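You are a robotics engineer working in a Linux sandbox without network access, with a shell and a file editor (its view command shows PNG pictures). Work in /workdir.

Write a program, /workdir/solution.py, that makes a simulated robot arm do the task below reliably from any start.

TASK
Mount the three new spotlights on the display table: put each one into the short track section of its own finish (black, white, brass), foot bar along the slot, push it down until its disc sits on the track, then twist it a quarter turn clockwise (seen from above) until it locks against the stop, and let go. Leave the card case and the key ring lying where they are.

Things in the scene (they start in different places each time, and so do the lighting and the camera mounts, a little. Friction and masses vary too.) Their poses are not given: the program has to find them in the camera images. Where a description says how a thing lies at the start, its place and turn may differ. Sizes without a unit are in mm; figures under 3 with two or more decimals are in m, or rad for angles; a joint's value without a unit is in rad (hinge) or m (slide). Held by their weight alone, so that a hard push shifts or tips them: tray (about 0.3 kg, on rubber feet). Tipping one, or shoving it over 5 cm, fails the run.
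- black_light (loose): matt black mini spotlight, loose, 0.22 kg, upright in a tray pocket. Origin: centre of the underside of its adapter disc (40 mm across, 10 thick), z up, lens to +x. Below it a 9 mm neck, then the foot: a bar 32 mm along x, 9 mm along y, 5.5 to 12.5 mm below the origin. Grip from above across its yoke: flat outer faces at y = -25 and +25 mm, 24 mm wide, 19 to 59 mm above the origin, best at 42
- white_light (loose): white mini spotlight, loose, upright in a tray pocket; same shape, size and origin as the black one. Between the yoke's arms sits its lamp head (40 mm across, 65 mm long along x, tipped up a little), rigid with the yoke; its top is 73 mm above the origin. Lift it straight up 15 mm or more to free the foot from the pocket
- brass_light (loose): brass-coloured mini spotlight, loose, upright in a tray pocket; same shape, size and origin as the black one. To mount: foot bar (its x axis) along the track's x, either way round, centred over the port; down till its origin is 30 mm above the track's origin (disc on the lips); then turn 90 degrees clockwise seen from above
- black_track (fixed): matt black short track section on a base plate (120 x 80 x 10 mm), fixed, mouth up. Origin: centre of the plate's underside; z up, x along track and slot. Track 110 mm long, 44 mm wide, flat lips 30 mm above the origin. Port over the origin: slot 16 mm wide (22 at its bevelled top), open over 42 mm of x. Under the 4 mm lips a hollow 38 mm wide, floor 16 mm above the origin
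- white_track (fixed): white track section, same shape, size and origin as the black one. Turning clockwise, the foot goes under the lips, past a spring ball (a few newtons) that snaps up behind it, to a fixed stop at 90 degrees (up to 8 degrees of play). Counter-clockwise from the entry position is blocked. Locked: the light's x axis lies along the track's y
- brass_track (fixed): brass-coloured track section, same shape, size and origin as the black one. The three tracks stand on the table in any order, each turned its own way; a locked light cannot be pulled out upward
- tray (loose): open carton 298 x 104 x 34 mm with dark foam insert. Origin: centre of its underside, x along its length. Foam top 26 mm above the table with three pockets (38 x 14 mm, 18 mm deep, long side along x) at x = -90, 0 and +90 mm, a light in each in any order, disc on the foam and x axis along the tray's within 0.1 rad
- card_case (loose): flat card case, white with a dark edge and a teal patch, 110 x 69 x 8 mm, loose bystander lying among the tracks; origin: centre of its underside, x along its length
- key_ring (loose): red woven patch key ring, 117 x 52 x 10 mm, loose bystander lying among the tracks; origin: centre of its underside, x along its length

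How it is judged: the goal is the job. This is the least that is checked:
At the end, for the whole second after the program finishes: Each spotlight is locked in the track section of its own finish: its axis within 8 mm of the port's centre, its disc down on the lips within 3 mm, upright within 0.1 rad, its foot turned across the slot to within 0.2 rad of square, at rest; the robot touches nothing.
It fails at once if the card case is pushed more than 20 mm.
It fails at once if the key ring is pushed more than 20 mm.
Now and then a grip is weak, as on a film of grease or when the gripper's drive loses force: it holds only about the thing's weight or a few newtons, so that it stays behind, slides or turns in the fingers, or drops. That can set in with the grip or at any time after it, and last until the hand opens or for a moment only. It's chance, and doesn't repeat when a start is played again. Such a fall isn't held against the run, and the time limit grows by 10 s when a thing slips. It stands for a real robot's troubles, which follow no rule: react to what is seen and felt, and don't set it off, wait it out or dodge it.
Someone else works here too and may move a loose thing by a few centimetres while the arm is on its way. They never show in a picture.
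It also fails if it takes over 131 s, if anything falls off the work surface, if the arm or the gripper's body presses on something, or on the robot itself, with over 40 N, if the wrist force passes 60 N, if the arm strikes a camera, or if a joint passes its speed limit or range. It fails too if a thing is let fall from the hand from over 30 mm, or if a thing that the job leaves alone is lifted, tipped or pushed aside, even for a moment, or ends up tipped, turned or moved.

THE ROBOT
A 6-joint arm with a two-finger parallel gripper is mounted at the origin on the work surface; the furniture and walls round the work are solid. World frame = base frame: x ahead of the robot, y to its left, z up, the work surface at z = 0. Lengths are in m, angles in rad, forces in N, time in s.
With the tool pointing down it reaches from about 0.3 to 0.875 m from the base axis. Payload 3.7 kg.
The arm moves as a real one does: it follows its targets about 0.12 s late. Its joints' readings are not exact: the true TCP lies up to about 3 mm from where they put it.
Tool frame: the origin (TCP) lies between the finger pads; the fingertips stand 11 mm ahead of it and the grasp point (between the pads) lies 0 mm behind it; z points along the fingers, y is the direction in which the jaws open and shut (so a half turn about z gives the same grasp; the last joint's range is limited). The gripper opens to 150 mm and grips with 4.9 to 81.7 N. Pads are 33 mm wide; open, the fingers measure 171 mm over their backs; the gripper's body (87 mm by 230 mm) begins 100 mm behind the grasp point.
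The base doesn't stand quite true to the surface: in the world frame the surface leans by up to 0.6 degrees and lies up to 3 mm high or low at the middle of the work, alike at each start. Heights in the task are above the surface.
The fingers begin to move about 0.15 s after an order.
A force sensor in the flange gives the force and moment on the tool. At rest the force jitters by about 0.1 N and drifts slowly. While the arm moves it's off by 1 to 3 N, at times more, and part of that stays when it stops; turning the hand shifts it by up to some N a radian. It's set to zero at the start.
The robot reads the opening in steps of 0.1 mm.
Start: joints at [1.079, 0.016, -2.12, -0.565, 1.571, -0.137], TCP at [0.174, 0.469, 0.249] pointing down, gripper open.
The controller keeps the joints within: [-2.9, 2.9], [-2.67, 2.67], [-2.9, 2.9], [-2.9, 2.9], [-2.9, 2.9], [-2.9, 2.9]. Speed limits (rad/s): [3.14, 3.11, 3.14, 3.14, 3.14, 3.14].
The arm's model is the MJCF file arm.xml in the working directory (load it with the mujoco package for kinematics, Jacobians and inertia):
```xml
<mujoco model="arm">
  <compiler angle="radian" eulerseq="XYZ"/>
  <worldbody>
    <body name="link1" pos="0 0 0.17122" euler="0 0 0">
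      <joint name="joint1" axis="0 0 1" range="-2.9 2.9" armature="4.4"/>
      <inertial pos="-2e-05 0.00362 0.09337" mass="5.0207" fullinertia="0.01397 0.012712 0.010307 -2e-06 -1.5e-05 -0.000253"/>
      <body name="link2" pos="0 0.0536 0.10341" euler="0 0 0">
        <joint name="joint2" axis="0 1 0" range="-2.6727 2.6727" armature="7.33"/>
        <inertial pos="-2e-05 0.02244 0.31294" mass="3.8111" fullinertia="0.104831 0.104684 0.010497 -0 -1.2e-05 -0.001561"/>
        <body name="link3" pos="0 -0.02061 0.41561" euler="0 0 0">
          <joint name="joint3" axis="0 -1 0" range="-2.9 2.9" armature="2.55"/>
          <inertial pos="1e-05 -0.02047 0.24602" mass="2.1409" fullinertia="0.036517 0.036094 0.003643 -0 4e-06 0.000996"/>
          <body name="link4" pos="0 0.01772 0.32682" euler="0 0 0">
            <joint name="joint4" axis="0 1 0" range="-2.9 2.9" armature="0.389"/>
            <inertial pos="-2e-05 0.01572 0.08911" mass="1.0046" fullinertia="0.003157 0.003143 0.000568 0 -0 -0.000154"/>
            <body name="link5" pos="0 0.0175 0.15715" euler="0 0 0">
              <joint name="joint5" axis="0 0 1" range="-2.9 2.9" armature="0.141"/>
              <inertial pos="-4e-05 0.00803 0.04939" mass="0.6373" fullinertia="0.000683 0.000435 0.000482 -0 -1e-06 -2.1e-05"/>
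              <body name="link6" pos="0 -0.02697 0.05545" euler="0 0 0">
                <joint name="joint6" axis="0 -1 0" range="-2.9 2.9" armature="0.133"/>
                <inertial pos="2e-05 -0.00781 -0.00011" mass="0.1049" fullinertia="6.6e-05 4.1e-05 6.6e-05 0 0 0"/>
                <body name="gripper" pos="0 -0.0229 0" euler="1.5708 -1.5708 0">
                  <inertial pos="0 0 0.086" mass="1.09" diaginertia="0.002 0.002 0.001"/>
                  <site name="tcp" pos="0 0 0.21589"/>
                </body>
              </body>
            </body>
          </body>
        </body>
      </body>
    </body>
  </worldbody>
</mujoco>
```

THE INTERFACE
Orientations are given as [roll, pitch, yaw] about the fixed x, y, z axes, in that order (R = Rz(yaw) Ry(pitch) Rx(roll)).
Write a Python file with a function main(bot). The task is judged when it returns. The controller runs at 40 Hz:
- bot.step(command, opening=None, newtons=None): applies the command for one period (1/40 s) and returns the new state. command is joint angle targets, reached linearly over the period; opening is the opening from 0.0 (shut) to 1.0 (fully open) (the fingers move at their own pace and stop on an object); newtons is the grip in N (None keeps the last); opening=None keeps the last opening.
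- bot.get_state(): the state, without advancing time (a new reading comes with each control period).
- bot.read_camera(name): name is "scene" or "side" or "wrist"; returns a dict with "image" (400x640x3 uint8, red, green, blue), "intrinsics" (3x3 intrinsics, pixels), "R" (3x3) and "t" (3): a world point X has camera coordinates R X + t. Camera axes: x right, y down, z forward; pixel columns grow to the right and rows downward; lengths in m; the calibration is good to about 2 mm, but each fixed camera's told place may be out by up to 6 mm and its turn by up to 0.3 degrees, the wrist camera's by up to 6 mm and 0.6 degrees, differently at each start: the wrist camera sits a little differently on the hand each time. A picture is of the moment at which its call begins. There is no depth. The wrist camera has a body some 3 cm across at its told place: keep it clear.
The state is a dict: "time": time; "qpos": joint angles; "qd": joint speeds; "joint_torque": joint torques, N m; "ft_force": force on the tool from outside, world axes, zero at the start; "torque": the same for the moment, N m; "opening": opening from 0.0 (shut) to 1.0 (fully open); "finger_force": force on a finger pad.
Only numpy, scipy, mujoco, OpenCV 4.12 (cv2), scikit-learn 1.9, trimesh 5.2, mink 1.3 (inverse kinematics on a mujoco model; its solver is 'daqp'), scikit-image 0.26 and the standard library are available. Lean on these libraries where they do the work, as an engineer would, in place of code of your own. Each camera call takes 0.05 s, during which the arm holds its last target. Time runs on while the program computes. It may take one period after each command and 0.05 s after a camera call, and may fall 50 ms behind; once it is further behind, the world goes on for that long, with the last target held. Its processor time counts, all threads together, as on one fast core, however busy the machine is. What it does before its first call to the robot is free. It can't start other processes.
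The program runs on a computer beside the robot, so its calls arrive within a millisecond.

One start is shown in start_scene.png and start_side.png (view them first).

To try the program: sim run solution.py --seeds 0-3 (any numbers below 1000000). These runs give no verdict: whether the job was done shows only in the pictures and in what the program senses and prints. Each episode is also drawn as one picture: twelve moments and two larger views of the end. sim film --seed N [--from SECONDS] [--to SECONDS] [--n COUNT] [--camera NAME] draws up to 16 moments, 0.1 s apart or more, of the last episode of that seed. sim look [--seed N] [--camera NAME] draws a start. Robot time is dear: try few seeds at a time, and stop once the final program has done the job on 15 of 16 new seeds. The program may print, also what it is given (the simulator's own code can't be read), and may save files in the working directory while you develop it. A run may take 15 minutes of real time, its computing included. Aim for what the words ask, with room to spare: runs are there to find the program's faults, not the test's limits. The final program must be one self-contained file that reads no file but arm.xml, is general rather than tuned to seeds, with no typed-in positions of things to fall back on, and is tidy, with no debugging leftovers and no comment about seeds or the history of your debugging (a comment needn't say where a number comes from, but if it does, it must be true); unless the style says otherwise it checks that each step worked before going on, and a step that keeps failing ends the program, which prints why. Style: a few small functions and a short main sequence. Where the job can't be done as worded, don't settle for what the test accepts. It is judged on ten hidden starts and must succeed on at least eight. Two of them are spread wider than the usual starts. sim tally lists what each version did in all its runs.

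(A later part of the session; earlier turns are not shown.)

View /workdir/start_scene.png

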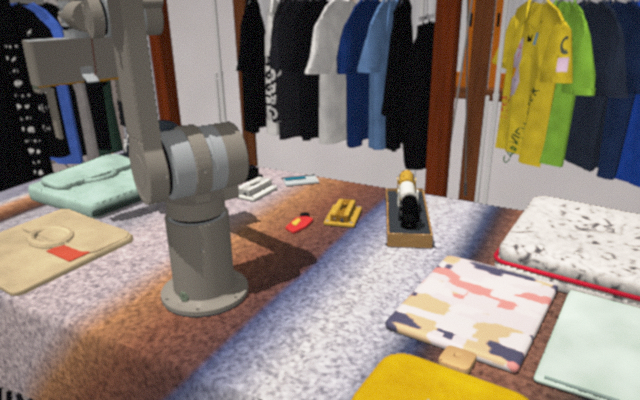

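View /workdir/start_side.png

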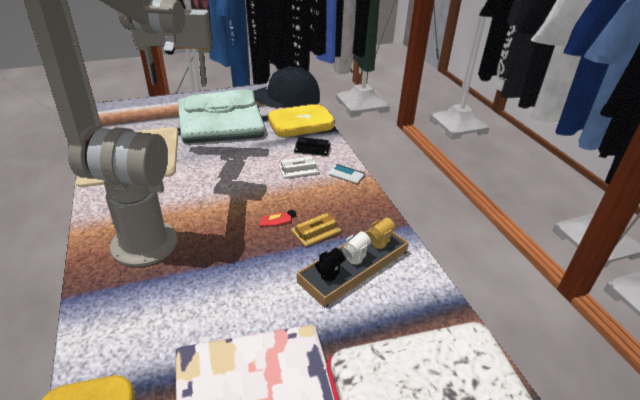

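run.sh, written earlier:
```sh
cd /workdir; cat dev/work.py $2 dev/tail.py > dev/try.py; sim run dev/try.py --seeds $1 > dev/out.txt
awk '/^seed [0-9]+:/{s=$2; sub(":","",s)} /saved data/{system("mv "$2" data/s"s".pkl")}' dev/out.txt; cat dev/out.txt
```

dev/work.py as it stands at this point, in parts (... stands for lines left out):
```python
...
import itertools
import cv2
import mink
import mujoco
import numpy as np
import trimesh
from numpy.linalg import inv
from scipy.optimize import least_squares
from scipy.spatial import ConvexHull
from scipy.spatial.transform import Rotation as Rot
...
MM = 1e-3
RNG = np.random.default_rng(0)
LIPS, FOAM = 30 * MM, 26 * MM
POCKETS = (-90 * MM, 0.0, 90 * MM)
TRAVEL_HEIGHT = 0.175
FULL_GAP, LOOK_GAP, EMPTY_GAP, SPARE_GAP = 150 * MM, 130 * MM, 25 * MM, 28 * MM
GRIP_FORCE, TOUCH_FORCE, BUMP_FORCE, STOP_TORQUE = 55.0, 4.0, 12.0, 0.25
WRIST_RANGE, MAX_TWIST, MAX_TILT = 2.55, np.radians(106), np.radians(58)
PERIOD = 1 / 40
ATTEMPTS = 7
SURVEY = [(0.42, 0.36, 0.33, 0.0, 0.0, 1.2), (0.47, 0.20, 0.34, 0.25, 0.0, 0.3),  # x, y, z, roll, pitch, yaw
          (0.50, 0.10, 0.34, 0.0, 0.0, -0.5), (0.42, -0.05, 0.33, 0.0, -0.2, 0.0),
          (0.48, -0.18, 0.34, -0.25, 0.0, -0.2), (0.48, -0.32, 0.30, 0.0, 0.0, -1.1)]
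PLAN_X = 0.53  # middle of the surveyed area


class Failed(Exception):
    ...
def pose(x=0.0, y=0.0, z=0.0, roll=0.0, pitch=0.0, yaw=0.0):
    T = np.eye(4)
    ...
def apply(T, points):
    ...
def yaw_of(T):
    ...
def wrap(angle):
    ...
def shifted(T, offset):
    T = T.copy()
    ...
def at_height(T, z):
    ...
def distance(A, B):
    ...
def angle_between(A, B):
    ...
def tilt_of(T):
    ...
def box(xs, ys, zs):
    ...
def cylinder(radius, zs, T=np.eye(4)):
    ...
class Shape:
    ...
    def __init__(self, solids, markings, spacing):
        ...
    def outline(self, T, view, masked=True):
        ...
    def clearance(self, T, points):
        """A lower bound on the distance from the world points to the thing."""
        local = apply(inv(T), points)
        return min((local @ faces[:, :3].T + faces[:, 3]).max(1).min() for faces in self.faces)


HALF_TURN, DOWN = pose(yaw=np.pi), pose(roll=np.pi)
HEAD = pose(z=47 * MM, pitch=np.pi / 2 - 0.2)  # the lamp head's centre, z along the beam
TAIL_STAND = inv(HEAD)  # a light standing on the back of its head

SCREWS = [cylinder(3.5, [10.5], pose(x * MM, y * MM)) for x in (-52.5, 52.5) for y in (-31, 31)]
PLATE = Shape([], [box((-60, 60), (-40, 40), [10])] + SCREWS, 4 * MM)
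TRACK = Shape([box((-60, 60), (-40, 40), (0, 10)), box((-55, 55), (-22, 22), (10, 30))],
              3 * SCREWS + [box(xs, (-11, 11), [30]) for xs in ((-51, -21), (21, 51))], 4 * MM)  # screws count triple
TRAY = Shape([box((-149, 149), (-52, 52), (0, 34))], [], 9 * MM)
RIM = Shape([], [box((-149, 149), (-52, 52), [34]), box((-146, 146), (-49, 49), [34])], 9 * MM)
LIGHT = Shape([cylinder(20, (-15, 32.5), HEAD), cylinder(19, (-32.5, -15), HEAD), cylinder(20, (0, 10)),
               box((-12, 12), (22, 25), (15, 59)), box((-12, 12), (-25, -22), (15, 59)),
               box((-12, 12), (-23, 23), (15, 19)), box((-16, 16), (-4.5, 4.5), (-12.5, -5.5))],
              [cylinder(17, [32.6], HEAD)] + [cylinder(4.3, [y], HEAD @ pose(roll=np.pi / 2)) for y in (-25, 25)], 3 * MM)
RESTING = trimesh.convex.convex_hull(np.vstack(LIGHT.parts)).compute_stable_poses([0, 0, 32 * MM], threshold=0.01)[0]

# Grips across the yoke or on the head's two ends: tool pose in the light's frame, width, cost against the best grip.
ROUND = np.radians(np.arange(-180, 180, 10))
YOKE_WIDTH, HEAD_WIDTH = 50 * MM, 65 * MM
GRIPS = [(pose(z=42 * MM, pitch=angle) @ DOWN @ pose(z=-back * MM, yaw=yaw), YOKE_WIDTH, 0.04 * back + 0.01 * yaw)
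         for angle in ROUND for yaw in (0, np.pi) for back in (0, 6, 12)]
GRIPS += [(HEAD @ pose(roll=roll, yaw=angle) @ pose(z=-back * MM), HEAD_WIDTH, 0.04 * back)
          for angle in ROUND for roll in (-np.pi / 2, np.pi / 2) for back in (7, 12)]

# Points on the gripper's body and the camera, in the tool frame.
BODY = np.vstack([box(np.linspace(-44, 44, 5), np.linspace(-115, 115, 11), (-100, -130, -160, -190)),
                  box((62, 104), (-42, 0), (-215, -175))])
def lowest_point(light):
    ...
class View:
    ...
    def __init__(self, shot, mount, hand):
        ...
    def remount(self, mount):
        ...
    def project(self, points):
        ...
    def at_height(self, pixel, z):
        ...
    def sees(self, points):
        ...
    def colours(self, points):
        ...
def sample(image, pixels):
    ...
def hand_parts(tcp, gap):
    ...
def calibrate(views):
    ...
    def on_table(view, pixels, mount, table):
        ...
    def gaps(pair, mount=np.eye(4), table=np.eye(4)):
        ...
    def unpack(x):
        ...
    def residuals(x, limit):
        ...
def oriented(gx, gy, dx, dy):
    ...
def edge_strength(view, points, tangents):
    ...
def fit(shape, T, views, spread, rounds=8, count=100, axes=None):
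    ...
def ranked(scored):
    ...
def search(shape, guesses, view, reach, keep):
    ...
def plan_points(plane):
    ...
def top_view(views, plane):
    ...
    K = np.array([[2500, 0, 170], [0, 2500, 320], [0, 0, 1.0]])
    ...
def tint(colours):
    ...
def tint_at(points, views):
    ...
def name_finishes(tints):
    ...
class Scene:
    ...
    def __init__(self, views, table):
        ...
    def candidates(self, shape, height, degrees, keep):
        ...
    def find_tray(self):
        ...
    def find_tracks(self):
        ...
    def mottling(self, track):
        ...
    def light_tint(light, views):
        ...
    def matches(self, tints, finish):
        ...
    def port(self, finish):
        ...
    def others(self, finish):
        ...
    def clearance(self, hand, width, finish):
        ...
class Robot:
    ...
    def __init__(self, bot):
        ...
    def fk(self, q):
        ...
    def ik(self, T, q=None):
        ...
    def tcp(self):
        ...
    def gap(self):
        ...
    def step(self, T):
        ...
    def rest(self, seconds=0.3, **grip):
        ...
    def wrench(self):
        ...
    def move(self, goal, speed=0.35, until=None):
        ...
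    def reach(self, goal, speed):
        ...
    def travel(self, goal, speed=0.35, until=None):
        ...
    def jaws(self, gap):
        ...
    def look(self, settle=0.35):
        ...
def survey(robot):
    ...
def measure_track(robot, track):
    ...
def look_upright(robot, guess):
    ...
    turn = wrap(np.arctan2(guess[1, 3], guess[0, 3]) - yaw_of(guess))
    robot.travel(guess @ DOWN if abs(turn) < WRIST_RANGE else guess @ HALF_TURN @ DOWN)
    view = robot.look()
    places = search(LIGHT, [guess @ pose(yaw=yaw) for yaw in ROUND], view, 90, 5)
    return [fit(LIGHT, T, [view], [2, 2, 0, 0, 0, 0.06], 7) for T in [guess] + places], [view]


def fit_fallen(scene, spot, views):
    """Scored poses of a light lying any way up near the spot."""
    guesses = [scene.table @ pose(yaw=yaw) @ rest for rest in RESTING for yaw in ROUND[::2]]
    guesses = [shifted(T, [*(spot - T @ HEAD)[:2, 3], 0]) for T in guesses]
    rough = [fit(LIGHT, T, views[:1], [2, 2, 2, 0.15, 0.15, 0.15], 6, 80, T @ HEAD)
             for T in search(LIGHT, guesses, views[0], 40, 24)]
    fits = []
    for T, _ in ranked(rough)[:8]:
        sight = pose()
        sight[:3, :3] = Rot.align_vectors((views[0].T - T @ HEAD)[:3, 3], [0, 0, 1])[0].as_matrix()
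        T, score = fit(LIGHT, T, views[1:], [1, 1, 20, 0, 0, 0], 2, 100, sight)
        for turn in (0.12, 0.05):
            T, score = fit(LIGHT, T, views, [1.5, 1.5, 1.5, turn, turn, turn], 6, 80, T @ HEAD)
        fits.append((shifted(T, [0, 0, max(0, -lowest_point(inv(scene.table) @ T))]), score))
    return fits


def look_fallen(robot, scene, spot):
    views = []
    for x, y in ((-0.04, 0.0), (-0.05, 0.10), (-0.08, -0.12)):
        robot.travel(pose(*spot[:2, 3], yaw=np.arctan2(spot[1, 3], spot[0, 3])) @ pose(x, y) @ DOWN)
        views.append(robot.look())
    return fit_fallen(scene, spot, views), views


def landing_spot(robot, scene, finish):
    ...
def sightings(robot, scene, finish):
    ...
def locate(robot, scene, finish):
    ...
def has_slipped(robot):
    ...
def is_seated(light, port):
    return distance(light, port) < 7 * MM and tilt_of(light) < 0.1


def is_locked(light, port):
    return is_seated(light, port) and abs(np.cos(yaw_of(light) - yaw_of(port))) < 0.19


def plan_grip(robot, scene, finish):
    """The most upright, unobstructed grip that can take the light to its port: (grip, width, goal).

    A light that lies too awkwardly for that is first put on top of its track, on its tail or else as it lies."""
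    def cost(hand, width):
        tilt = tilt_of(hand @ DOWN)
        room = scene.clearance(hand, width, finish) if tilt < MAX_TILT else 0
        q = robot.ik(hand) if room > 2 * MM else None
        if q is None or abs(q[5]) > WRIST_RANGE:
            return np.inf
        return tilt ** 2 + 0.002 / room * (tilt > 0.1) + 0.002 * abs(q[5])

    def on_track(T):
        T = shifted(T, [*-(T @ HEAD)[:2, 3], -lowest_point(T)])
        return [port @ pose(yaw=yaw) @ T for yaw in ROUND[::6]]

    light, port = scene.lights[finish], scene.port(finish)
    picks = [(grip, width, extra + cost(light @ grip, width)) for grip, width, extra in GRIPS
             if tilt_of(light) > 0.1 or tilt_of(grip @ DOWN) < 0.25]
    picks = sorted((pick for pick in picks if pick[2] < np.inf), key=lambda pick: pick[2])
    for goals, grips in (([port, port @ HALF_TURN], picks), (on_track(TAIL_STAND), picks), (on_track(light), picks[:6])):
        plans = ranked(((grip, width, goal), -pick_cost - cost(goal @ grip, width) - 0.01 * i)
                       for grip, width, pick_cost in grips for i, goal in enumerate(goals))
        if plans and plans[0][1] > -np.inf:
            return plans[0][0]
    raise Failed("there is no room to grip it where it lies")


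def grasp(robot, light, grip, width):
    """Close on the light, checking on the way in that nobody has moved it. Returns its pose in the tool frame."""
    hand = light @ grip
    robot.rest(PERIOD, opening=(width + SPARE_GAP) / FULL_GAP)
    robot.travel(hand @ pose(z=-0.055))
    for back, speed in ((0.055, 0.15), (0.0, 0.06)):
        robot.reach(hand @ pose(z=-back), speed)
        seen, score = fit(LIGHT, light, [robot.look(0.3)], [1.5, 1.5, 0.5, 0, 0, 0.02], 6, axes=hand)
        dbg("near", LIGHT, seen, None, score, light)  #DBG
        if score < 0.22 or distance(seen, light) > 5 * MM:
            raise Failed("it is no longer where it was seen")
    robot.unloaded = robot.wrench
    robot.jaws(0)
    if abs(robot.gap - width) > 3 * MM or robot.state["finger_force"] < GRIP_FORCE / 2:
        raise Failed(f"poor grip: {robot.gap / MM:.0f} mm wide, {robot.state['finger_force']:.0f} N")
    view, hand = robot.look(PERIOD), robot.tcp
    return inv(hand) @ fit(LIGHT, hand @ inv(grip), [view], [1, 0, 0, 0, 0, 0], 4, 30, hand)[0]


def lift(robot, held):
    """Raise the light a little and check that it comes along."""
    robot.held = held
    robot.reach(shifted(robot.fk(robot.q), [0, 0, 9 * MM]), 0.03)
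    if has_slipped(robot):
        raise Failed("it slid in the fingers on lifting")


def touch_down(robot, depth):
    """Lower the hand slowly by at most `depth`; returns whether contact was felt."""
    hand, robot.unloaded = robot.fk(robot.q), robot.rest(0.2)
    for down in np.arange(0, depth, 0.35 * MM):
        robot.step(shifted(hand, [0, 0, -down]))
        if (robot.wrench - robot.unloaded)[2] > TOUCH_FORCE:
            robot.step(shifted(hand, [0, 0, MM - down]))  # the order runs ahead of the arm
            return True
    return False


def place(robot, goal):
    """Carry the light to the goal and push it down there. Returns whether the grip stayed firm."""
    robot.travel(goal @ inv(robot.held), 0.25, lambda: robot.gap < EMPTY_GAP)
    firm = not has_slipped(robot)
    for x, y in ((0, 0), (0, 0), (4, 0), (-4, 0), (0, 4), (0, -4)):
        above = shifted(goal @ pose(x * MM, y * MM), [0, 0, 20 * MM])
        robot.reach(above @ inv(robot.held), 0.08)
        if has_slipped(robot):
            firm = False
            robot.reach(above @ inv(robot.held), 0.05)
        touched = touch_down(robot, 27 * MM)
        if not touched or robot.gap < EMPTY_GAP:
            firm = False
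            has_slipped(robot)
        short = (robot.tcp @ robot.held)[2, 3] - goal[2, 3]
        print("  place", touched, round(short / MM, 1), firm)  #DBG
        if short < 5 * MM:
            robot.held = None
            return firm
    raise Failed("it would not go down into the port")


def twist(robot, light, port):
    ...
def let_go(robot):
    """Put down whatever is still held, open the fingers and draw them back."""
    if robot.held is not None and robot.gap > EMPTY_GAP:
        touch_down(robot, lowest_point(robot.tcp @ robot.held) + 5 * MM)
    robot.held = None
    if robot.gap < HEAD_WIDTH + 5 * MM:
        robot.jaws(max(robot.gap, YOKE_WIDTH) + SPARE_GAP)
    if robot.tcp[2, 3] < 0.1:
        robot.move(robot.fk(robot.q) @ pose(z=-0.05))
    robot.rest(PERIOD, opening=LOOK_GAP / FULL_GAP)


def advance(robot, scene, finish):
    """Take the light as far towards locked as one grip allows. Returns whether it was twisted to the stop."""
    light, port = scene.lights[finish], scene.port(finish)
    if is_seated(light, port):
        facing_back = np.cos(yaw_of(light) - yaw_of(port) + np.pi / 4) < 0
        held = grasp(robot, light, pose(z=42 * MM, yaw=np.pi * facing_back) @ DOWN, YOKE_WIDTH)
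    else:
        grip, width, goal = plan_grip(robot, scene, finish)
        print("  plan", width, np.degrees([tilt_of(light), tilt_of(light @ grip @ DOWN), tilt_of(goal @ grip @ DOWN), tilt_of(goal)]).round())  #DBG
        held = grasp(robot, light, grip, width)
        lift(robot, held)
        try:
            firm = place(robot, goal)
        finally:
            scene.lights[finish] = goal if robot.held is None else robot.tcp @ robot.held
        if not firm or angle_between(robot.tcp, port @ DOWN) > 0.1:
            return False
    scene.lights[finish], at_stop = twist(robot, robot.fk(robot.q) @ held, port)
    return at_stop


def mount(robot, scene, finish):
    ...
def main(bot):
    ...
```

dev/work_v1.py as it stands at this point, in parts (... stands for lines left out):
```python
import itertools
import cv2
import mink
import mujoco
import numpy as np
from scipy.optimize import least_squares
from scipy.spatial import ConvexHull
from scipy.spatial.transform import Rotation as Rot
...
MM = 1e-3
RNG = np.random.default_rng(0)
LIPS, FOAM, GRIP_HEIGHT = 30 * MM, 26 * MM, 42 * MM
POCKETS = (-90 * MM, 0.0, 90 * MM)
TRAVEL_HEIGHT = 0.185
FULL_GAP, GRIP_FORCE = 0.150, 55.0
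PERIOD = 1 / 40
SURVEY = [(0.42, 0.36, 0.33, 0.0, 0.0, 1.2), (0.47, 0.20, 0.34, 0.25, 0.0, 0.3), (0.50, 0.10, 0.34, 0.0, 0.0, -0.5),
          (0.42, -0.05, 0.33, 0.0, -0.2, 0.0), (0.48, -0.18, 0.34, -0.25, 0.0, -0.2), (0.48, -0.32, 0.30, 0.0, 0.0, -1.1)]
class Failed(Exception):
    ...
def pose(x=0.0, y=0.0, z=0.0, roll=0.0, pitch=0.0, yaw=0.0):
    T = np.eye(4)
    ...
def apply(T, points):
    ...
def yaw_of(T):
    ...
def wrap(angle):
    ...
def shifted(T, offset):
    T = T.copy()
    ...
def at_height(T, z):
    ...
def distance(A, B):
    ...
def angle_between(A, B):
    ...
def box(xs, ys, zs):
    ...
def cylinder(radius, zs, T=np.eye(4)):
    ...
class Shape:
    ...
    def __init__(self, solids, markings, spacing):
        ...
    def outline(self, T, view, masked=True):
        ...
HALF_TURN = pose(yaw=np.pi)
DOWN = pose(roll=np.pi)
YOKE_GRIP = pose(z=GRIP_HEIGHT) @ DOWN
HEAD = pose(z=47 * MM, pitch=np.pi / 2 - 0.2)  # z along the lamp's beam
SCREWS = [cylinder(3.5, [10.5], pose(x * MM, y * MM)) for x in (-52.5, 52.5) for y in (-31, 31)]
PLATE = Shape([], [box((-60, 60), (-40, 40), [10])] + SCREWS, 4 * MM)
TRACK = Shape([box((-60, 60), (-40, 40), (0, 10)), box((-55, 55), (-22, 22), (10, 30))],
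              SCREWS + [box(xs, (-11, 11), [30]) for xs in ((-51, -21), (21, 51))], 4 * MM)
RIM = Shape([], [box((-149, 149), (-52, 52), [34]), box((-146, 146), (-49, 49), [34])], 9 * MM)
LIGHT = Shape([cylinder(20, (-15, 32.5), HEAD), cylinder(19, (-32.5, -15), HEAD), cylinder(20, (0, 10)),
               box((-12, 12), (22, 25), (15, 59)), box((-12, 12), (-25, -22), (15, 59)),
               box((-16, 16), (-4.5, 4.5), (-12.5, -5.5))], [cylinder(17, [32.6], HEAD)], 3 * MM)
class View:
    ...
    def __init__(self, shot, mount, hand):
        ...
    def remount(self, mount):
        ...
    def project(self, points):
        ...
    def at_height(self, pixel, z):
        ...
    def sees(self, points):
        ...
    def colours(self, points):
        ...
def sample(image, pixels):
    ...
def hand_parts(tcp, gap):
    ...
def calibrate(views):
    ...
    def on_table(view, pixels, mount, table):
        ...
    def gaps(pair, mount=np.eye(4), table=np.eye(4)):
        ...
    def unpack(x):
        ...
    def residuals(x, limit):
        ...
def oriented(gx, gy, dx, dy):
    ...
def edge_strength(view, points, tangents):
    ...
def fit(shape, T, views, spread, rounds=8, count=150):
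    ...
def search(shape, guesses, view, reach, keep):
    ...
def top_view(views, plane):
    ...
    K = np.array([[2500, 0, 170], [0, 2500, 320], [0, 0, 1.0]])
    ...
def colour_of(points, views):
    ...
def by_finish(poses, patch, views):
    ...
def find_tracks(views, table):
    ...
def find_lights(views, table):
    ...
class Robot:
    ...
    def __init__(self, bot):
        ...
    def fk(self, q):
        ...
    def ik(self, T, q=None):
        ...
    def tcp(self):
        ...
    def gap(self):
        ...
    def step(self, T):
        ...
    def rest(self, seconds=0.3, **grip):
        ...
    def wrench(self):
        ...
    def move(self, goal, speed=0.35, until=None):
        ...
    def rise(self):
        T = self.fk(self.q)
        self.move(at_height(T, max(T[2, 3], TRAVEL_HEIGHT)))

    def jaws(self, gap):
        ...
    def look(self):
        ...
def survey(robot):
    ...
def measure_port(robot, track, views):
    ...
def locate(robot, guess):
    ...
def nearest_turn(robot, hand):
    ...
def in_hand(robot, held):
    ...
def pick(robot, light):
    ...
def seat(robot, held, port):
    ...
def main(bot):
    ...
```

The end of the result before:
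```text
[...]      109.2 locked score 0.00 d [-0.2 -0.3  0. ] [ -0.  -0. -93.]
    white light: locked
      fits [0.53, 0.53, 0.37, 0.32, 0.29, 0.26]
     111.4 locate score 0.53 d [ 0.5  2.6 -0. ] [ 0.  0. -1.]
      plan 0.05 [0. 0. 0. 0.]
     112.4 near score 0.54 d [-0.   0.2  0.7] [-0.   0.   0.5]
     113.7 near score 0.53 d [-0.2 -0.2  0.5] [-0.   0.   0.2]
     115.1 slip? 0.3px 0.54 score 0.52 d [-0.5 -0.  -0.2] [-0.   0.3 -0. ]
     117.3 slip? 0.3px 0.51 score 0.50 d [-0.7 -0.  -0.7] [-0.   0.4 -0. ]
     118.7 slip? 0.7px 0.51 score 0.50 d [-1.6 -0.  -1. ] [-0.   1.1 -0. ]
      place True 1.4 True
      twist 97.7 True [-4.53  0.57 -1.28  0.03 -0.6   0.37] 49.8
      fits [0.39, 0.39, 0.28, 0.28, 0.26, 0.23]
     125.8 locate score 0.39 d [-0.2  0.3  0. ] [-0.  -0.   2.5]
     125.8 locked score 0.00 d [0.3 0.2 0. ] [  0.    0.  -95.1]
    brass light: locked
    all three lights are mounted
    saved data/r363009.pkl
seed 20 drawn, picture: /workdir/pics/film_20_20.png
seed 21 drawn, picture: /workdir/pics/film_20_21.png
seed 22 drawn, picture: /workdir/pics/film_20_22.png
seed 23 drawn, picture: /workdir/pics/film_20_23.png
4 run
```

```bash
cd /workdir; dev/py "
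I=[]
for s,sl in ((21,slice(11,17)),(22,slice(7,30,2)),(23,slice(7,25,1))):
  P=pickle.load(open(f'data/s{s}.pkl','rb'))[0][sl]
  I+=[draw(LIGHT,p[2],pview(p),200,1.5,p[0]) for p in P]
sheet(I,6)"
```

View /workdir/m.png

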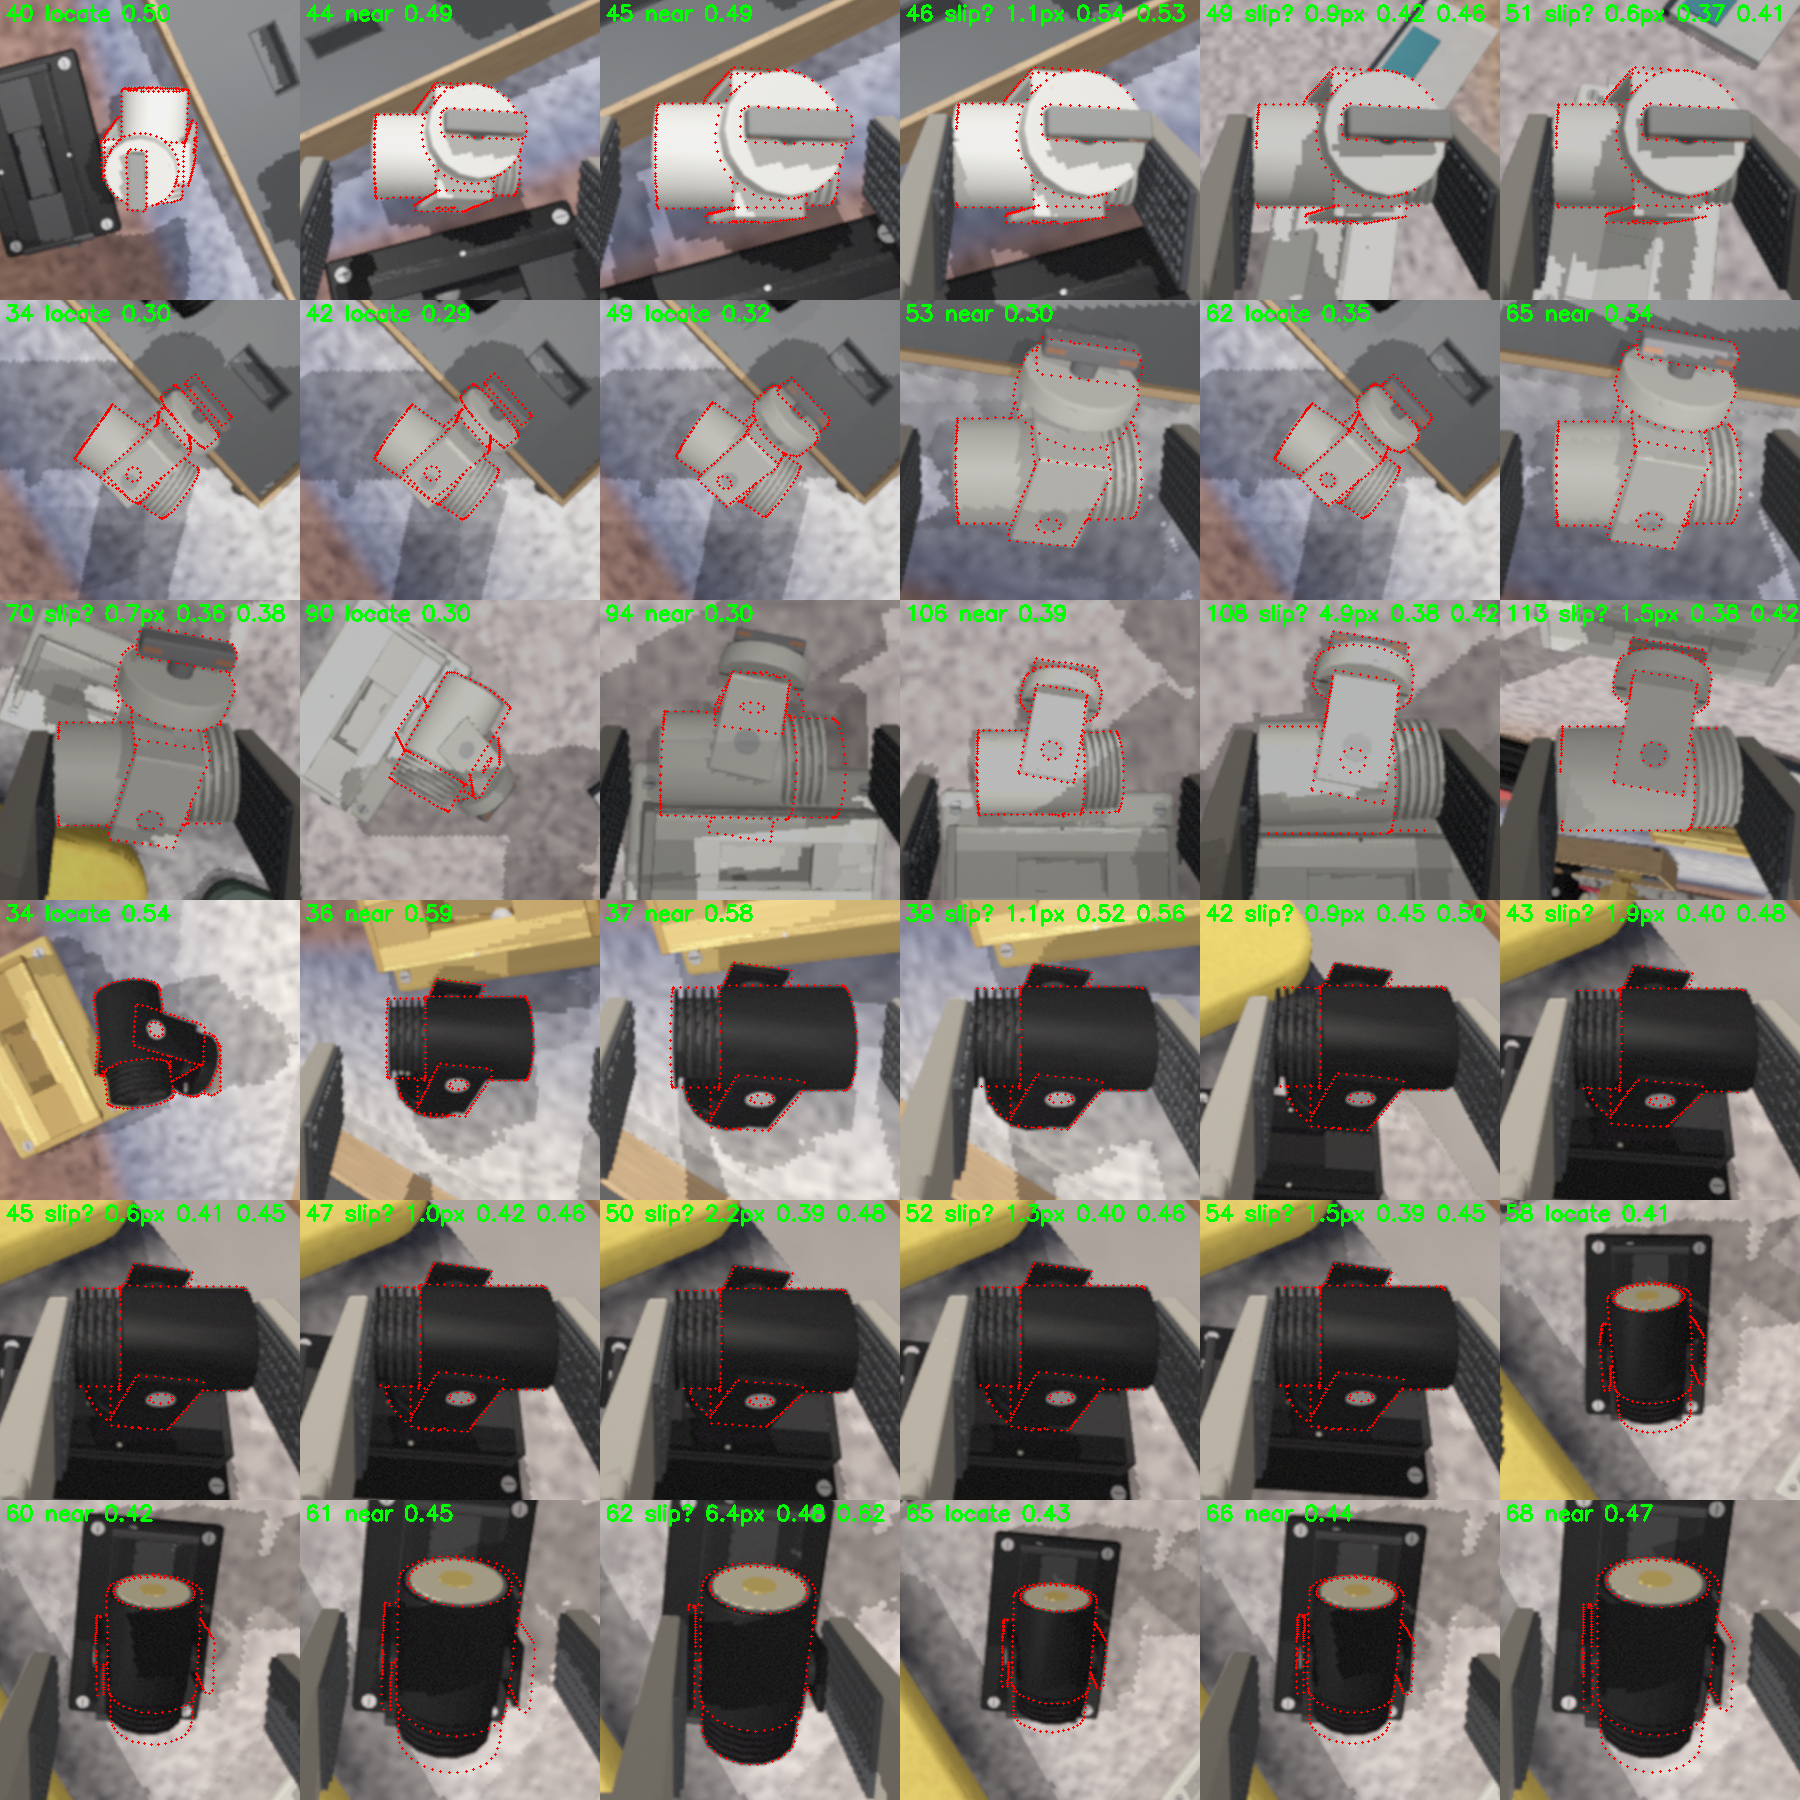

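```bash
cd /workdir; python - <<'E'
exec(open('dev/ed.py').read())
between("def plan_grip(","def grasp(",'''def hand_cost(robot, scene, finish, hand, width):
    """Low for an upright hand with room round it; infinite if it can't get there and away again."""
    tilt = tilt_of(hand @ DOWN)
    room = scene.clearance(hand, width, finish) if tilt < MAX_TILT else 0
    if room < 2 * MM:
        return np.inf
    for T in (at_height(hand @ STAND_OFF, TRAVEL_HEIGHT), hand @ STAND_OFF, hand):
        q = robot.ik(T)
        if q is None or abs(q[5]) > WRIST_RANGE or not -2.75 < q[2] < -0.4:
            return np.inf
    return tilt ** 2 + 0.002 / room * (tilt > 0.1) + 0.002 * abs(q[5])


def transfers(robot, scene, finish, light, goals):
    """The best grip for taking the light to each goal it can reach: (grip, width, goal), best first."""
    picks = [(grip, width, extra + hand_cost(robot, scene, finish, light @ grip, width))
             for grip, width, extra in GRIPS if tilt_of(light) > 0.1 or tilt_of(grip @ DOWN) < 0.25]
    plans = []
    for rank, goal in enumerate(goals):
        plans += ranked(((grip, width, goal), -cost - hand_cost(robot, scene, finish, goal @ grip, width) - 0.02 * rank)
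                        for grip, width, cost in picks if cost < np.inf)[:1]
    return [plan for plan, merit in ranked(plans) if merit > -np.inf]


def plan_grip(robot, scene, finish):
    """Straight to the port if possible, else by way of a rest on the flat end of the track."""
    light, port = scene.lights[finish], scene.port(finish)
    ports = [port, port @ HALF_TURN]
    for plan in transfers(robot, scene, finish, light, ports):
        return plan
    rests = [port @ pose(36 * MM, yaw=yaw) @ shifted(T, [*-(T @ YOKE_GRIP)[:2, 3], -lowest_point(T)])
             for T in STEADY for yaw in ROUND[::6]]
    for grip, width, rest in transfers(robot, scene, finish, light, rests):
        if transfers(robot, scene, finish, rest, ports):
            return grip, width, rest
    raise Failed("there is no room to grip it where it lies")


''')
between("TAIL_STAND = ","SCREWS =",'''YOKE_GRIP, STAND_OFF = pose(z=42 * MM) @ DOWN, pose(z=-55 * MM)

''')
between("RESTING = ","# Grips across",'''
# Ways a fallen light may lie: at rest on the table, or on its head's side and propped up by something.
ROUND = np.radians(np.arange(-180, 180, 10))
LYING = list(trimesh.convex.convex_hull(np.vstack(LIGHT.parts)).compute_stable_poses([0, 0, 32 * MM], threshold=0.03)[0])
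LYING += [pose(z=25 * MM, pitch=np.pi / 2) @ pose(yaw=angle) @ inv(HEAD) for angle in ROUND[::3] if abs(angle) > 1]
LYING += [pose(z=18 * MM, pitch=pitch) for pitch in (-0.6, 0, 0.6, 1.15)]
STEADY = [inv(HEAD), pose(roll=np.pi / 2), pose(roll=-np.pi / 2), DOWN @ inv(HEAD)]  # on its tail, sides and lens

''')
rep("ROUND = np.radians(np.arange(-180, 180, 10))\nYOKE_W","YOKE_W")
rep("(pose(z=42 * MM, pitch=angle) @ DOWN @","(YOKE_GRIP @ pose(pitch=angle) @")
between("def fit_fallen(","def look_fallen",'''def fit_fallen(scene, spot, views):
    """Scored poses of a light lying any way up near the spot."""
    def polish(T):
        for turn in (0.12, 0.05):
            T, score = fit(LIGHT, T, views, [1.5, 1.5, 1.5, turn, turn, turn], 6, 60, T @ HEAD)
        return shifted(T, [0, 0, max(0, -lowest_point(inv(scene.table) @ T))]), score

    def fit_range(T):
        sight = pose()
        sight[:3, :3] = Rot.align_vectors((views[0].T - T @ HEAD)[:3, 3], [0, 0, 1])[0].as_matrix()
        return fit(LIGHT, T, views[1:], [1, 1, 20, 0, 0, 0], 2, 100, sight)[0]

    guesses = [scene.table @ pose(yaw=yaw) @ T for T in LYING for yaw in ROUND[::2]]
    guesses = [shifted(T, [*(spot - T @ HEAD)[:2, 3], 0]) for T in guesses]
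    rough = [fit(LIGHT, T, views[:1], [2, 2, 2, 0.15, 0.15, 0.15], 6, 60, T @ HEAD)
             for T in search(LIGHT, guesses, views[0], 50, 24)]
    fits = ranked(polish(fit_range(T)) for T, _ in ranked(rough)[:8])
    return fits + [polish(fits[0][0] @ HEAD @ pose(yaw=roll) @ inv(HEAD)) for roll in (-0.8, -0.5, -0.2, 0.2, 0.5, 0.8)]


''')
rep("robot.travel(hand @ pose(z=-0.055))","robot.travel(hand @ STAND_OFF)")
rep("for back, speed in ((0.055, 0.15), (0.0, 0.06)):\n        robot.reach(hand @ pose(z=-back), speed)","for stage, speed in ((hand @ STAND_OFF, 0.15), (hand, 0.06)):\n        robot.reach(stage, speed)")
rep("robot.move(robot.fk(robot.q) @ pose(z=-0.05))","robot.move(robot.fk(robot.q) @ STAND_OFF)")
rep("if short < 5 * MM:","if short < 7.5 * MM:")
rep('''        held = grasp(robot, light, pose(z=42 * MM, yaw=np.pi * facing_back) @ DOWN, YOKE_WIDTH)
''','''        held = grasp(robot, light, pose(yaw=np.pi * facing_back) @ YOKE_GRIP, YOKE_WIDTH)
        robot.reach(shifted(robot.fk(robot.q), [*(port - light)[:2, 3], 0]), 0.015)
''')
rep('''            scene.lights[finish] = goal if robot.held is None else robot.tcp @ robot.held
''','''            arrived = distance(robot.tcp @ held, goal) < 40 * MM
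            scene.lights[finish] = goal if arrived else robot.tcp @ held
''')
rep("ATTEMPTS = 7","ATTEMPTS = 9")
rep("robot.fk(robot.q)","robot.target"); rep("self.fk(self.q)","self.target")
rep('''    @property
    def gap(''','''    @property
    def target(self):
        return self.fk(self.q)

    @property
    def gap(''')
save()
E
cat >> dev/inj_drop.py <<'E'
_survey=survey
def survey(r):
    sc=_survey(r); a=r.mount[1,3]*1e6
    for f in sc.lights: sc.lights[f]=shifted(sc.lights[f],[.045*np.cos(a),.045*np.sin(a),0])@pose(yaw=.2)
    return sc
E
bash dev/run.sh 21-25 dev/inj_drop.py | grep -v "tints\|track \|tray \|port score\|near \|slip?"
```

```text
seed 21: ran (113.8 s, 8.53 s of it while the program computed)
  peaks (forces smoothed over 0.04 s; joint_speed as a share of its limit): {'wrist_N': 12.94, 'joint_speed': 0.57}
  printed:
      fits [0.61, 0.61, 0.5, 0.5, 0.38, 0.27]
      17.7 locate score 0.50 d [-27.9 -35.2   0.2] [ 0.   0.  -8.3]
      plan 0.05 [0. 0. 0. 0.]
    INJECT drop 22.5667
    white light: it dropped out of the fingers
    landing 0.8201387385317428 [ 0.44185145 -0.14807116  0.02632155]
      fits [0.5, 0.5, 0.5, 0.46, 0.45, 0.37, 0.31, 0.3, 0.29, 0.29, 0.28, 0.28, 0.27, 0.24]
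      33.7 locate score 0.50 d [-48.1 -10.9 -68.9] [-162.4   50.1  -24.1]
      plan 0.065 [162.  27.  50.  90.]
      place True 3.9 True
      fits [0.38, 0.38, 0.37, 0.35, 0.33, 0.3, 0.29, 0.27, 0.26, 0.23, 0.23, 0.19, 0.19, 0.17]
      53.0 locate score 0.38 d [-2.7 -2.1  4.2] [ 0.5  1.9 -0.6]
      plan 0.065 [89. 39. 51.  0.]
      place True 2.6 True
      fits [0.46, 0.46, 0.3, 0.28, 0.23, 0.19]
      69.7 locate score 0.46 d [-0.1 -0.3  0. ] [-0. -0. -1.]
      twist 97.2 True [-6.9  -0.19 10.39  0.33  2.31  0.25] 49.8
      fits [0.43, 0.43, 0.32, 0.26, 0.25, 0.22]
      78.0 locate score 0.43 d [1.7 2.3 0. ] [0.  0.  2.9]
      78.0 locked score 0.00 d [ 2.1 -2.   0. ] [  0.   -0.  -94.3]
    white light: locked
      fits [0.49, 0.39, 0.31, 0.31, 0.2, 0.19]
      79.9 locate score 0.49 d [-27.4 -35.7   0.2] [ 0.   0.  -9.5]
      plan 0.05 [0. 0. 0. 0.]
      place True 1.1 True
      twist 96.8 True [ 2.89 -1.48 -1.28 -0.36 -1.17  0.28] 49.8
      fits [0.39, 0.38, 0.27, 0.24, 0.23, 0.21]
      95.0 locate score 0.39 d [-0.5  0.7  0. ] [0.  0.  1.4]
      95.0 locked score 0.00 d [0.7 0.4 0. ] [  0.   -0.  -95.4]
    brass light: locked
      fits [0.62, 0.4, 0.34, 0.34, 0.3, 0.23]
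      97.6 locate score 0.62 d [-27.7 -35.    0.2] [  0.    0.  -13.6]
      plan 0.05 [0. 0. 0. 0.]
      place True -1.0 True
      twist 97.1 True [ 3.78 -1.33 -3.02 -0.29 -1.53  0.27] 49.8
      fits [0.6, 0.6, 0.41, 0.35, 0.28, 0.28]
     112.4 locate score 0.60 d [ 0.2 -0.4  0. ] [-0.   0.   1.3]
     112.4 locked score 0.00 d [-0.4 -0.1  0. ] [ -0.   -0.  -95.8]
    black light: locked
    all three lights are mounted
    saved data/r536510.pkl
seed 22: ran (117.16 s, 8.18 s of it while the program computed)
  peaks (forces smoothed over 0.04 s; joint_speed as a share of its limit): {'wrist_N': 15.3, 'joint_speed': 0.57}
  printed:
      fits [0.58, 0.47, 0.46, 0.31, 0.29, 0.2]
      18.6 locate score 0.47 d [-41.9 -15.4   0.2] [ -0.    0.  -12.5]
      plan 0.05 [0. 0. 0. 0.]
    INJECT drop 23.5417
    white light: it dropped out of the fingers
    landing 0.7503506172955144 [ 0.34185349 -0.21008332  0.02535881]
      fits [0.36, 0.36, 0.33, 0.32, 0.31, 0.26, 0.26, 0.25, 0.24, 0.23, 0.23, 0.22, 0.19, 0.19]
      34.6 locate score 0.36 d [-42.4 -50.9 -87.4] [-114.    -3.4    0.7]
      plan 0.065 [114.   5.  20.  90.]
      place True 3.3 True
      fits [0.37, 0.36, 0.36, 0.35, 0.33, 0.31, 0.29, 0.29, 0.29, 0.28, 0.25, 0.24, 0.24, 0.22]
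      54.4 locate score 0.37 d [-1.4 -2.5 -1.2] [ 0.8 -0.6 -0.2]
      plan 0.065 [89. 49. 41.  0.]
      place True 3.2 True
      fits [0.43, 0.43, 0.34, 0.31, 0.26, 0.26]
      72.0 locate score 0.43 d [-1.4 -0.4 -0. ] [-0.  -0.   0.9]
      twist 96.2 True [-4.31  1.23  4.29  0.53  0.63  0.32] 49.8
      fits [0.39, 0.39, 0.28, 0.27, 0.26, 0.22]
      80.3 locate score 0.39 d [1.8 2.  0. ] [-0.   0.   1.4]
      80.3 locked score 0.00 d [ 1.8 -2.   0. ] [  0.    0.  -94.8]
    white light: locked
      fits [0.6, 0.39, 0.35, 0.33, 0.33, 0.2]
      82.6 locate score 0.60 d [-42.6 -14.2   0.2] [-0.   0.  -8.5]
      plan 0.05 [0. 0. 0. 0.]
      place True -0.3 True
      twist 96.5 True [ 5.92 -3.13 -1.8  -0.81 -1.06  0.27] 49.8
      fits [0.65, 0.65, 0.43, 0.41, 0.37, 0.33]
      97.8 locate score 0.65 d [-0.2  0.   0. ] [ 0.  -0.   1.8]
      97.8 locked score 0.00 d [0.1 0.2 0. ] [ -0.   -0.  -94.7]
    black light: locked
      fits [0.52, 0.33, 0.32, 0.27, 0.27, 0.19]
     101.0 locate score 0.52 d [-42.5 -13.8   0.3] [-0.   0.  -9.2]
      plan 0.05 [0. 0. 0. 0.]
      place True 1.0 True
      twist 96.5 True [ 5.82  0.05 -2.76 -0.12 -1.01  0.35] 49.8
      fits [0.42, 0.42, 0.28, 0.26, 0.25, 0.24]
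     115.7 locate score 0.42 d [-0.3  0.4 -0. ] [-0.   0.   1.2]
     115.7 locked score 0.00 d [ 0.5  0.2 -0. ] [ -0.    0.  -95.3]
    brass light: locked
    all three lights are mounted
    saved data/r966834.pkl
seed 23: ran (96.26 s, 5.83 s of it while the program computed)
  peaks (forces smoothed over 0.04 s; joint_speed as a share of its limit): {'wrist_N': 11.79, 'joint_speed': 0.64}
  printed:
      fits [0.6, 0.51, 0.47, 0.37, 0.28, 0.25]
      17.6 locate score 0.60 d [ 25.  -35.5   0. ] [  0.    0.  -13.1]
      plan 0.05 [0. 0. 0. 0.]
    INJECT drop 22.95
    black light: it dropped out of the fingers
    landing 0.8042534185214364 [ 0.55585347 -0.17207104  0.02685499]
      fits [0.54, 0.54, 0.54, 0.51, 0.44, 0.41, 0.38, 0.36, 0.34, 0.33, 0.33, 0.32, 0.3, 0.3]
      34.4 locate score 0.54 d [ -98.3  -87.9 -115.9] [-37.9  60.4 -38.4]
      plan 0.065 [69. 29. 51.  0.]
      place True 4.7 True
      fits [0.57, 0.56, 0.44, 0.43, 0.36, 0.31]
      49.1 locate score 0.57 d [-1.3 -0.7  0. ] [-0.  -0.  -0.1]
      twist 90.0 True [0.9  0.68 3.81 1.28 0.99 0.26] 49.8
      fits [0.44, 0.42, 0.33, 0.33, 0.31, 0.29]
      59.7 locate score 0.44 d [-0.6  0.4 -0. ] [-0.   0.   0.3]
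      59.7 locked score 0.00 d [-0.4 -0.6 -0. ] [-0.  -0.  90.4]
    black light: locked
      fits [0.5, 0.37, 0.32, 0.31, 0.24, 0.24]
      62.1 locate score 0.50 d [ 24.7 -36.    0. ] [  0.    0.  -12.8]
      plan 0.05 [0. 0. 0. 0.]
      place True 3.2 True
      twist 97.4 True [-10.89  -3.26   3.78  -0.51   1.46   0.27] 49.8
      fits [0.34, 0.33, 0.31, 0.25, 0.23, 0.22]
      77.9 locate score 0.34 d [-0.9 -0.2 -0. ] [-0.  -0.   2.7]
      77.9 locked score 0.00 d [-0.   0.9 -0. ] [ -0.    0.  -94.7]
    white light: locked
      fits [0.47, 0.31, 0.26, 0.25, 0.22, 0.21]
      80.2 locate score 0.47 d [ 24.9 -36.1   0. ] [  0.    0.  -13.5]
      plan 0.05 [0. 0. 0. 0.]
      place True 1.4 True
      twist 98.6 True [-4.49  0.67 -1.29  0.01 -0.47  0.41] 49.8
      fits [0.38, 0.38, 0.28, 0.27, 0.25, 0.23]
      94.9 locate score 0.38 d [-0.   0.3 -0. ] [-0.  -0.   2.8]
      94.9 locked score 0.00 d [ 0.3 -0.  -0. ] [ -0.    0.  -95.8]
    brass light: locked
    all three lights are mounted
    saved data/r363009.pkl
seed 24: ran (92.63 s, 5.58 s of it while the program computed)
  peaks (forces smoothed over 0.04 s; joint_speed as a share of its limit): {'wrist_N': 8.44, 'joint_speed': 0.61}
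  printed:
      fits [0.53, 0.49, 0.39, 0.34, 0.27, 0.23]
      16.2 locate score 0.49 d [ 27.8 -37.    0.1] [ -0.    0.  -12.5]
      plan 0.05 [0. 0. 0. 0.]
    INJECT drop 21.2583
    brass light: it dropped out of the fingers
    landing 0.6877340197419286 [ 0.54191699 -0.2900821   0.02614136]
      fits [0.48, 0.48, 0.48, 0.44, 0.41, 0.41, 0.39, 0.37, 0.37, 0.35, 0.33, 0.32, 0.27, 0.22]
      32.3 locate score 0.48 d [ 39.7 -80.5 -97. ] [-102.7   -6.5    2.1]
      plan 0.065 [103.  53.  51.   0.]
      place True 2.8 True
      fits [0.51, 0.51, 0.33, 0.32, 0.32, 0.3]
      47.8 locate score 0.51 d [-0.3 -0.   0. ] [-0.   0.   1.7]
      twist 97.2 True [-0.39 -1.66  7.39  0.19  0.51  0.35] 49.8
      fits [0.48, 0.48, 0.36, 0.29, 0.28, 0.25]
      56.1 locate score 0.48 d [-0.3 -0.4 -0. ] [-0.  -0.   1.2]
      56.1 locked score 0.00 d [-0.4  0.3 -0. ] [ -0.  -0. -96.]
    brass light: locked
      fits [0.59, 0.46, 0.36, 0.27, 0.24, 0.22]
      59.0 locate score 0.59 d [ 28.  -36.9   0.1] [ -0.  -0. -13.]
      plan 0.05 [0. 0. 0. 0.]
      place True 1.2 True
      twist 96.5 True [-1.3  -0.13  4.09  0.25  0.97  0.3 ] 49.8
      fits [0.55, 0.55, 0.38, 0.37, 0.36, 0.3]
      74.2 locate score 0.55 d [-0.2 -0.8  0. ] [0.  0.  0.3]
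      74.2 locked score 0.00 d [-0.8  0.3  0. ] [  0.   -0.  -96.2]
    black light: locked
      fits [0.52, 0.36, 0.31, 0.3, 0.25, 0.24]
      76.6 locate score 0.52 d [ 27.8 -36.6   0.1] [ -0.    0.  -11.8]
      plan 0.05 [0. 0. 0. 0.]
      place True 0.7 True
      twist 97.4 True [ 4.31 -5.23 -1.79 -0.83 -1.06  0.32] 49.8
      fits [0.41, 0.41, 0.3, 0.26, 0.24, 0.23]
      91.2 locate score 0.41 d [-0.3  0.2 -0. ] [-0.  -0.   2.8]
      91.2 locked score 0.00 d [ 0.2  0.3 -0. ] [ -0.   -0.  -94.6]
    white light: locked
    all three lights are mounted
    saved data/r582453.pkl
seed 25: ran (72.62 s, 19.34 s of it while the program computed)
  peaks (forces smoothed over 0.04 s; joint_speed as a share of its limit): {'wrist_N': 3.94, 'joint_speed': 0.51}
  printed:
      fits [0.57, 0.55, 0.4, 0.4, 0.34, 0.24]
      16.4 locate score 0.55 d [ 23.2 -38.2  -0. ] [ 0.  -0.  -8.8]
      plan 0.05 [0. 0. 0. 0.]
    INJECT drop 21.225
    white light: it dropped out of the fingers
    landing 0.8080674178366645 [ 0.62383911 -0.11805867  0.02742951]
      fits [0.5, 0.49, 0.49, 0.49, 0.49, 0.47, 0.41, 0.39, 0.35, 0.34, 0.32, 0.27, 0.27, 0.24]
      32.4 locate score 0.50 d [  -3.1   86.3 -107.1] [88.2 23.3 27.7]
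    white light: there is no room to grip it where it lies
      fits [0.49, 0.49, 0.49, 0.49, 0.46, 0.46, 0.43, 0.41, 0.39, 0.39, 0.38, 0.35, 0.3, 0.26]
      37.8 locate score 0.49 d [-0.  -0.4  0.1] [-0.1 -0.  -0.5]
    white light: there is no room to grip it where it lies
      fits [0.5, 0.5, 0.49, 0.47, 0.46, 0.46, 0.41, 0.39, 0.35, 0.34, 0.32, 0.32, 0.3, 0.26]
      43.6 locate score 0.50 d [ 0.  -0.1 -0.1] [-0.1 -0.  -0. ]
    white light: there is no room to grip it where it lies
      fits [0.5, 0.5, 0.5, 0.49, 0.43, 0.43, 0.41, 0.41, 0.39, 0.35, 0.34, 0.32, 0.26, 0.26]
      49.0 locate score 0.50 d [-0.1  0.2  0.1] [-0.1  0.1 -0.2]
    white light: there is no room to grip it where it lies
      fits [0.49, 0.49, 0.49, 0.49, 0.49, 0.46, 0.46, 0.46, 0.38, 0.35, 0.32, 0.32, 0.29, 0.23]
      54.4 locate score 0.49 d [ 0.   0.3 -0.1] [ 0.5 -0.1  0.4]
    white light: there is no room to grip it where it lies
      fits [0.5, 0.49, 0.49, 0.49, 0.49, 0.47, 0.46, 0.39, 0.35, 0.34, 0.32, 0.28, 0.26, 0.26]
      59.8 locate score 0.50 d [ 0.1 -0.5  0. ] [-0.4 -0.   0.2]
    white light: there is no room to grip it where it lies
      fits [0.49, 0.49, 0.49, 0.49, 0.46, 0.43, 0.41, 0.39, 0.37, 0.35, 0.33, 0.32, 0.3, 0.25]
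      65.4 locate score 0.49 d [-0.2  0.5 -0.1] [ 0.7  0.1 -0.6]
    white light: there is no room to grip it where it lies
      fits [0.49, 0.49, 0.49, 0.49, 0.46, 0.46, 0.41, 0.4, 0.38, 0.35, 0.32, 0.28, 0.27, 0.25]
      71.1 locate score 0.49 d [ 0.2 -0.5  0.1] [-0.7 -0.   0.6]
    white light: there is no room to grip it where it lies
    stopped: gave up on the white light: there is no room to grip it where it lies
    saved data/r447499.pkl
seed 21 drawn, picture: /workdir/pics/film_25_21.png
seed 22 drawn, picture: /workdir/pics/film_25_22.png
seed 23 drawn, picture: /workdir/pics/film_25_23.png
seed 24 drawn, picture: /workdir/pics/film_25_24.png
seed 25 drawn, picture: /workdir/pics/film_25_25.png
5 run
```

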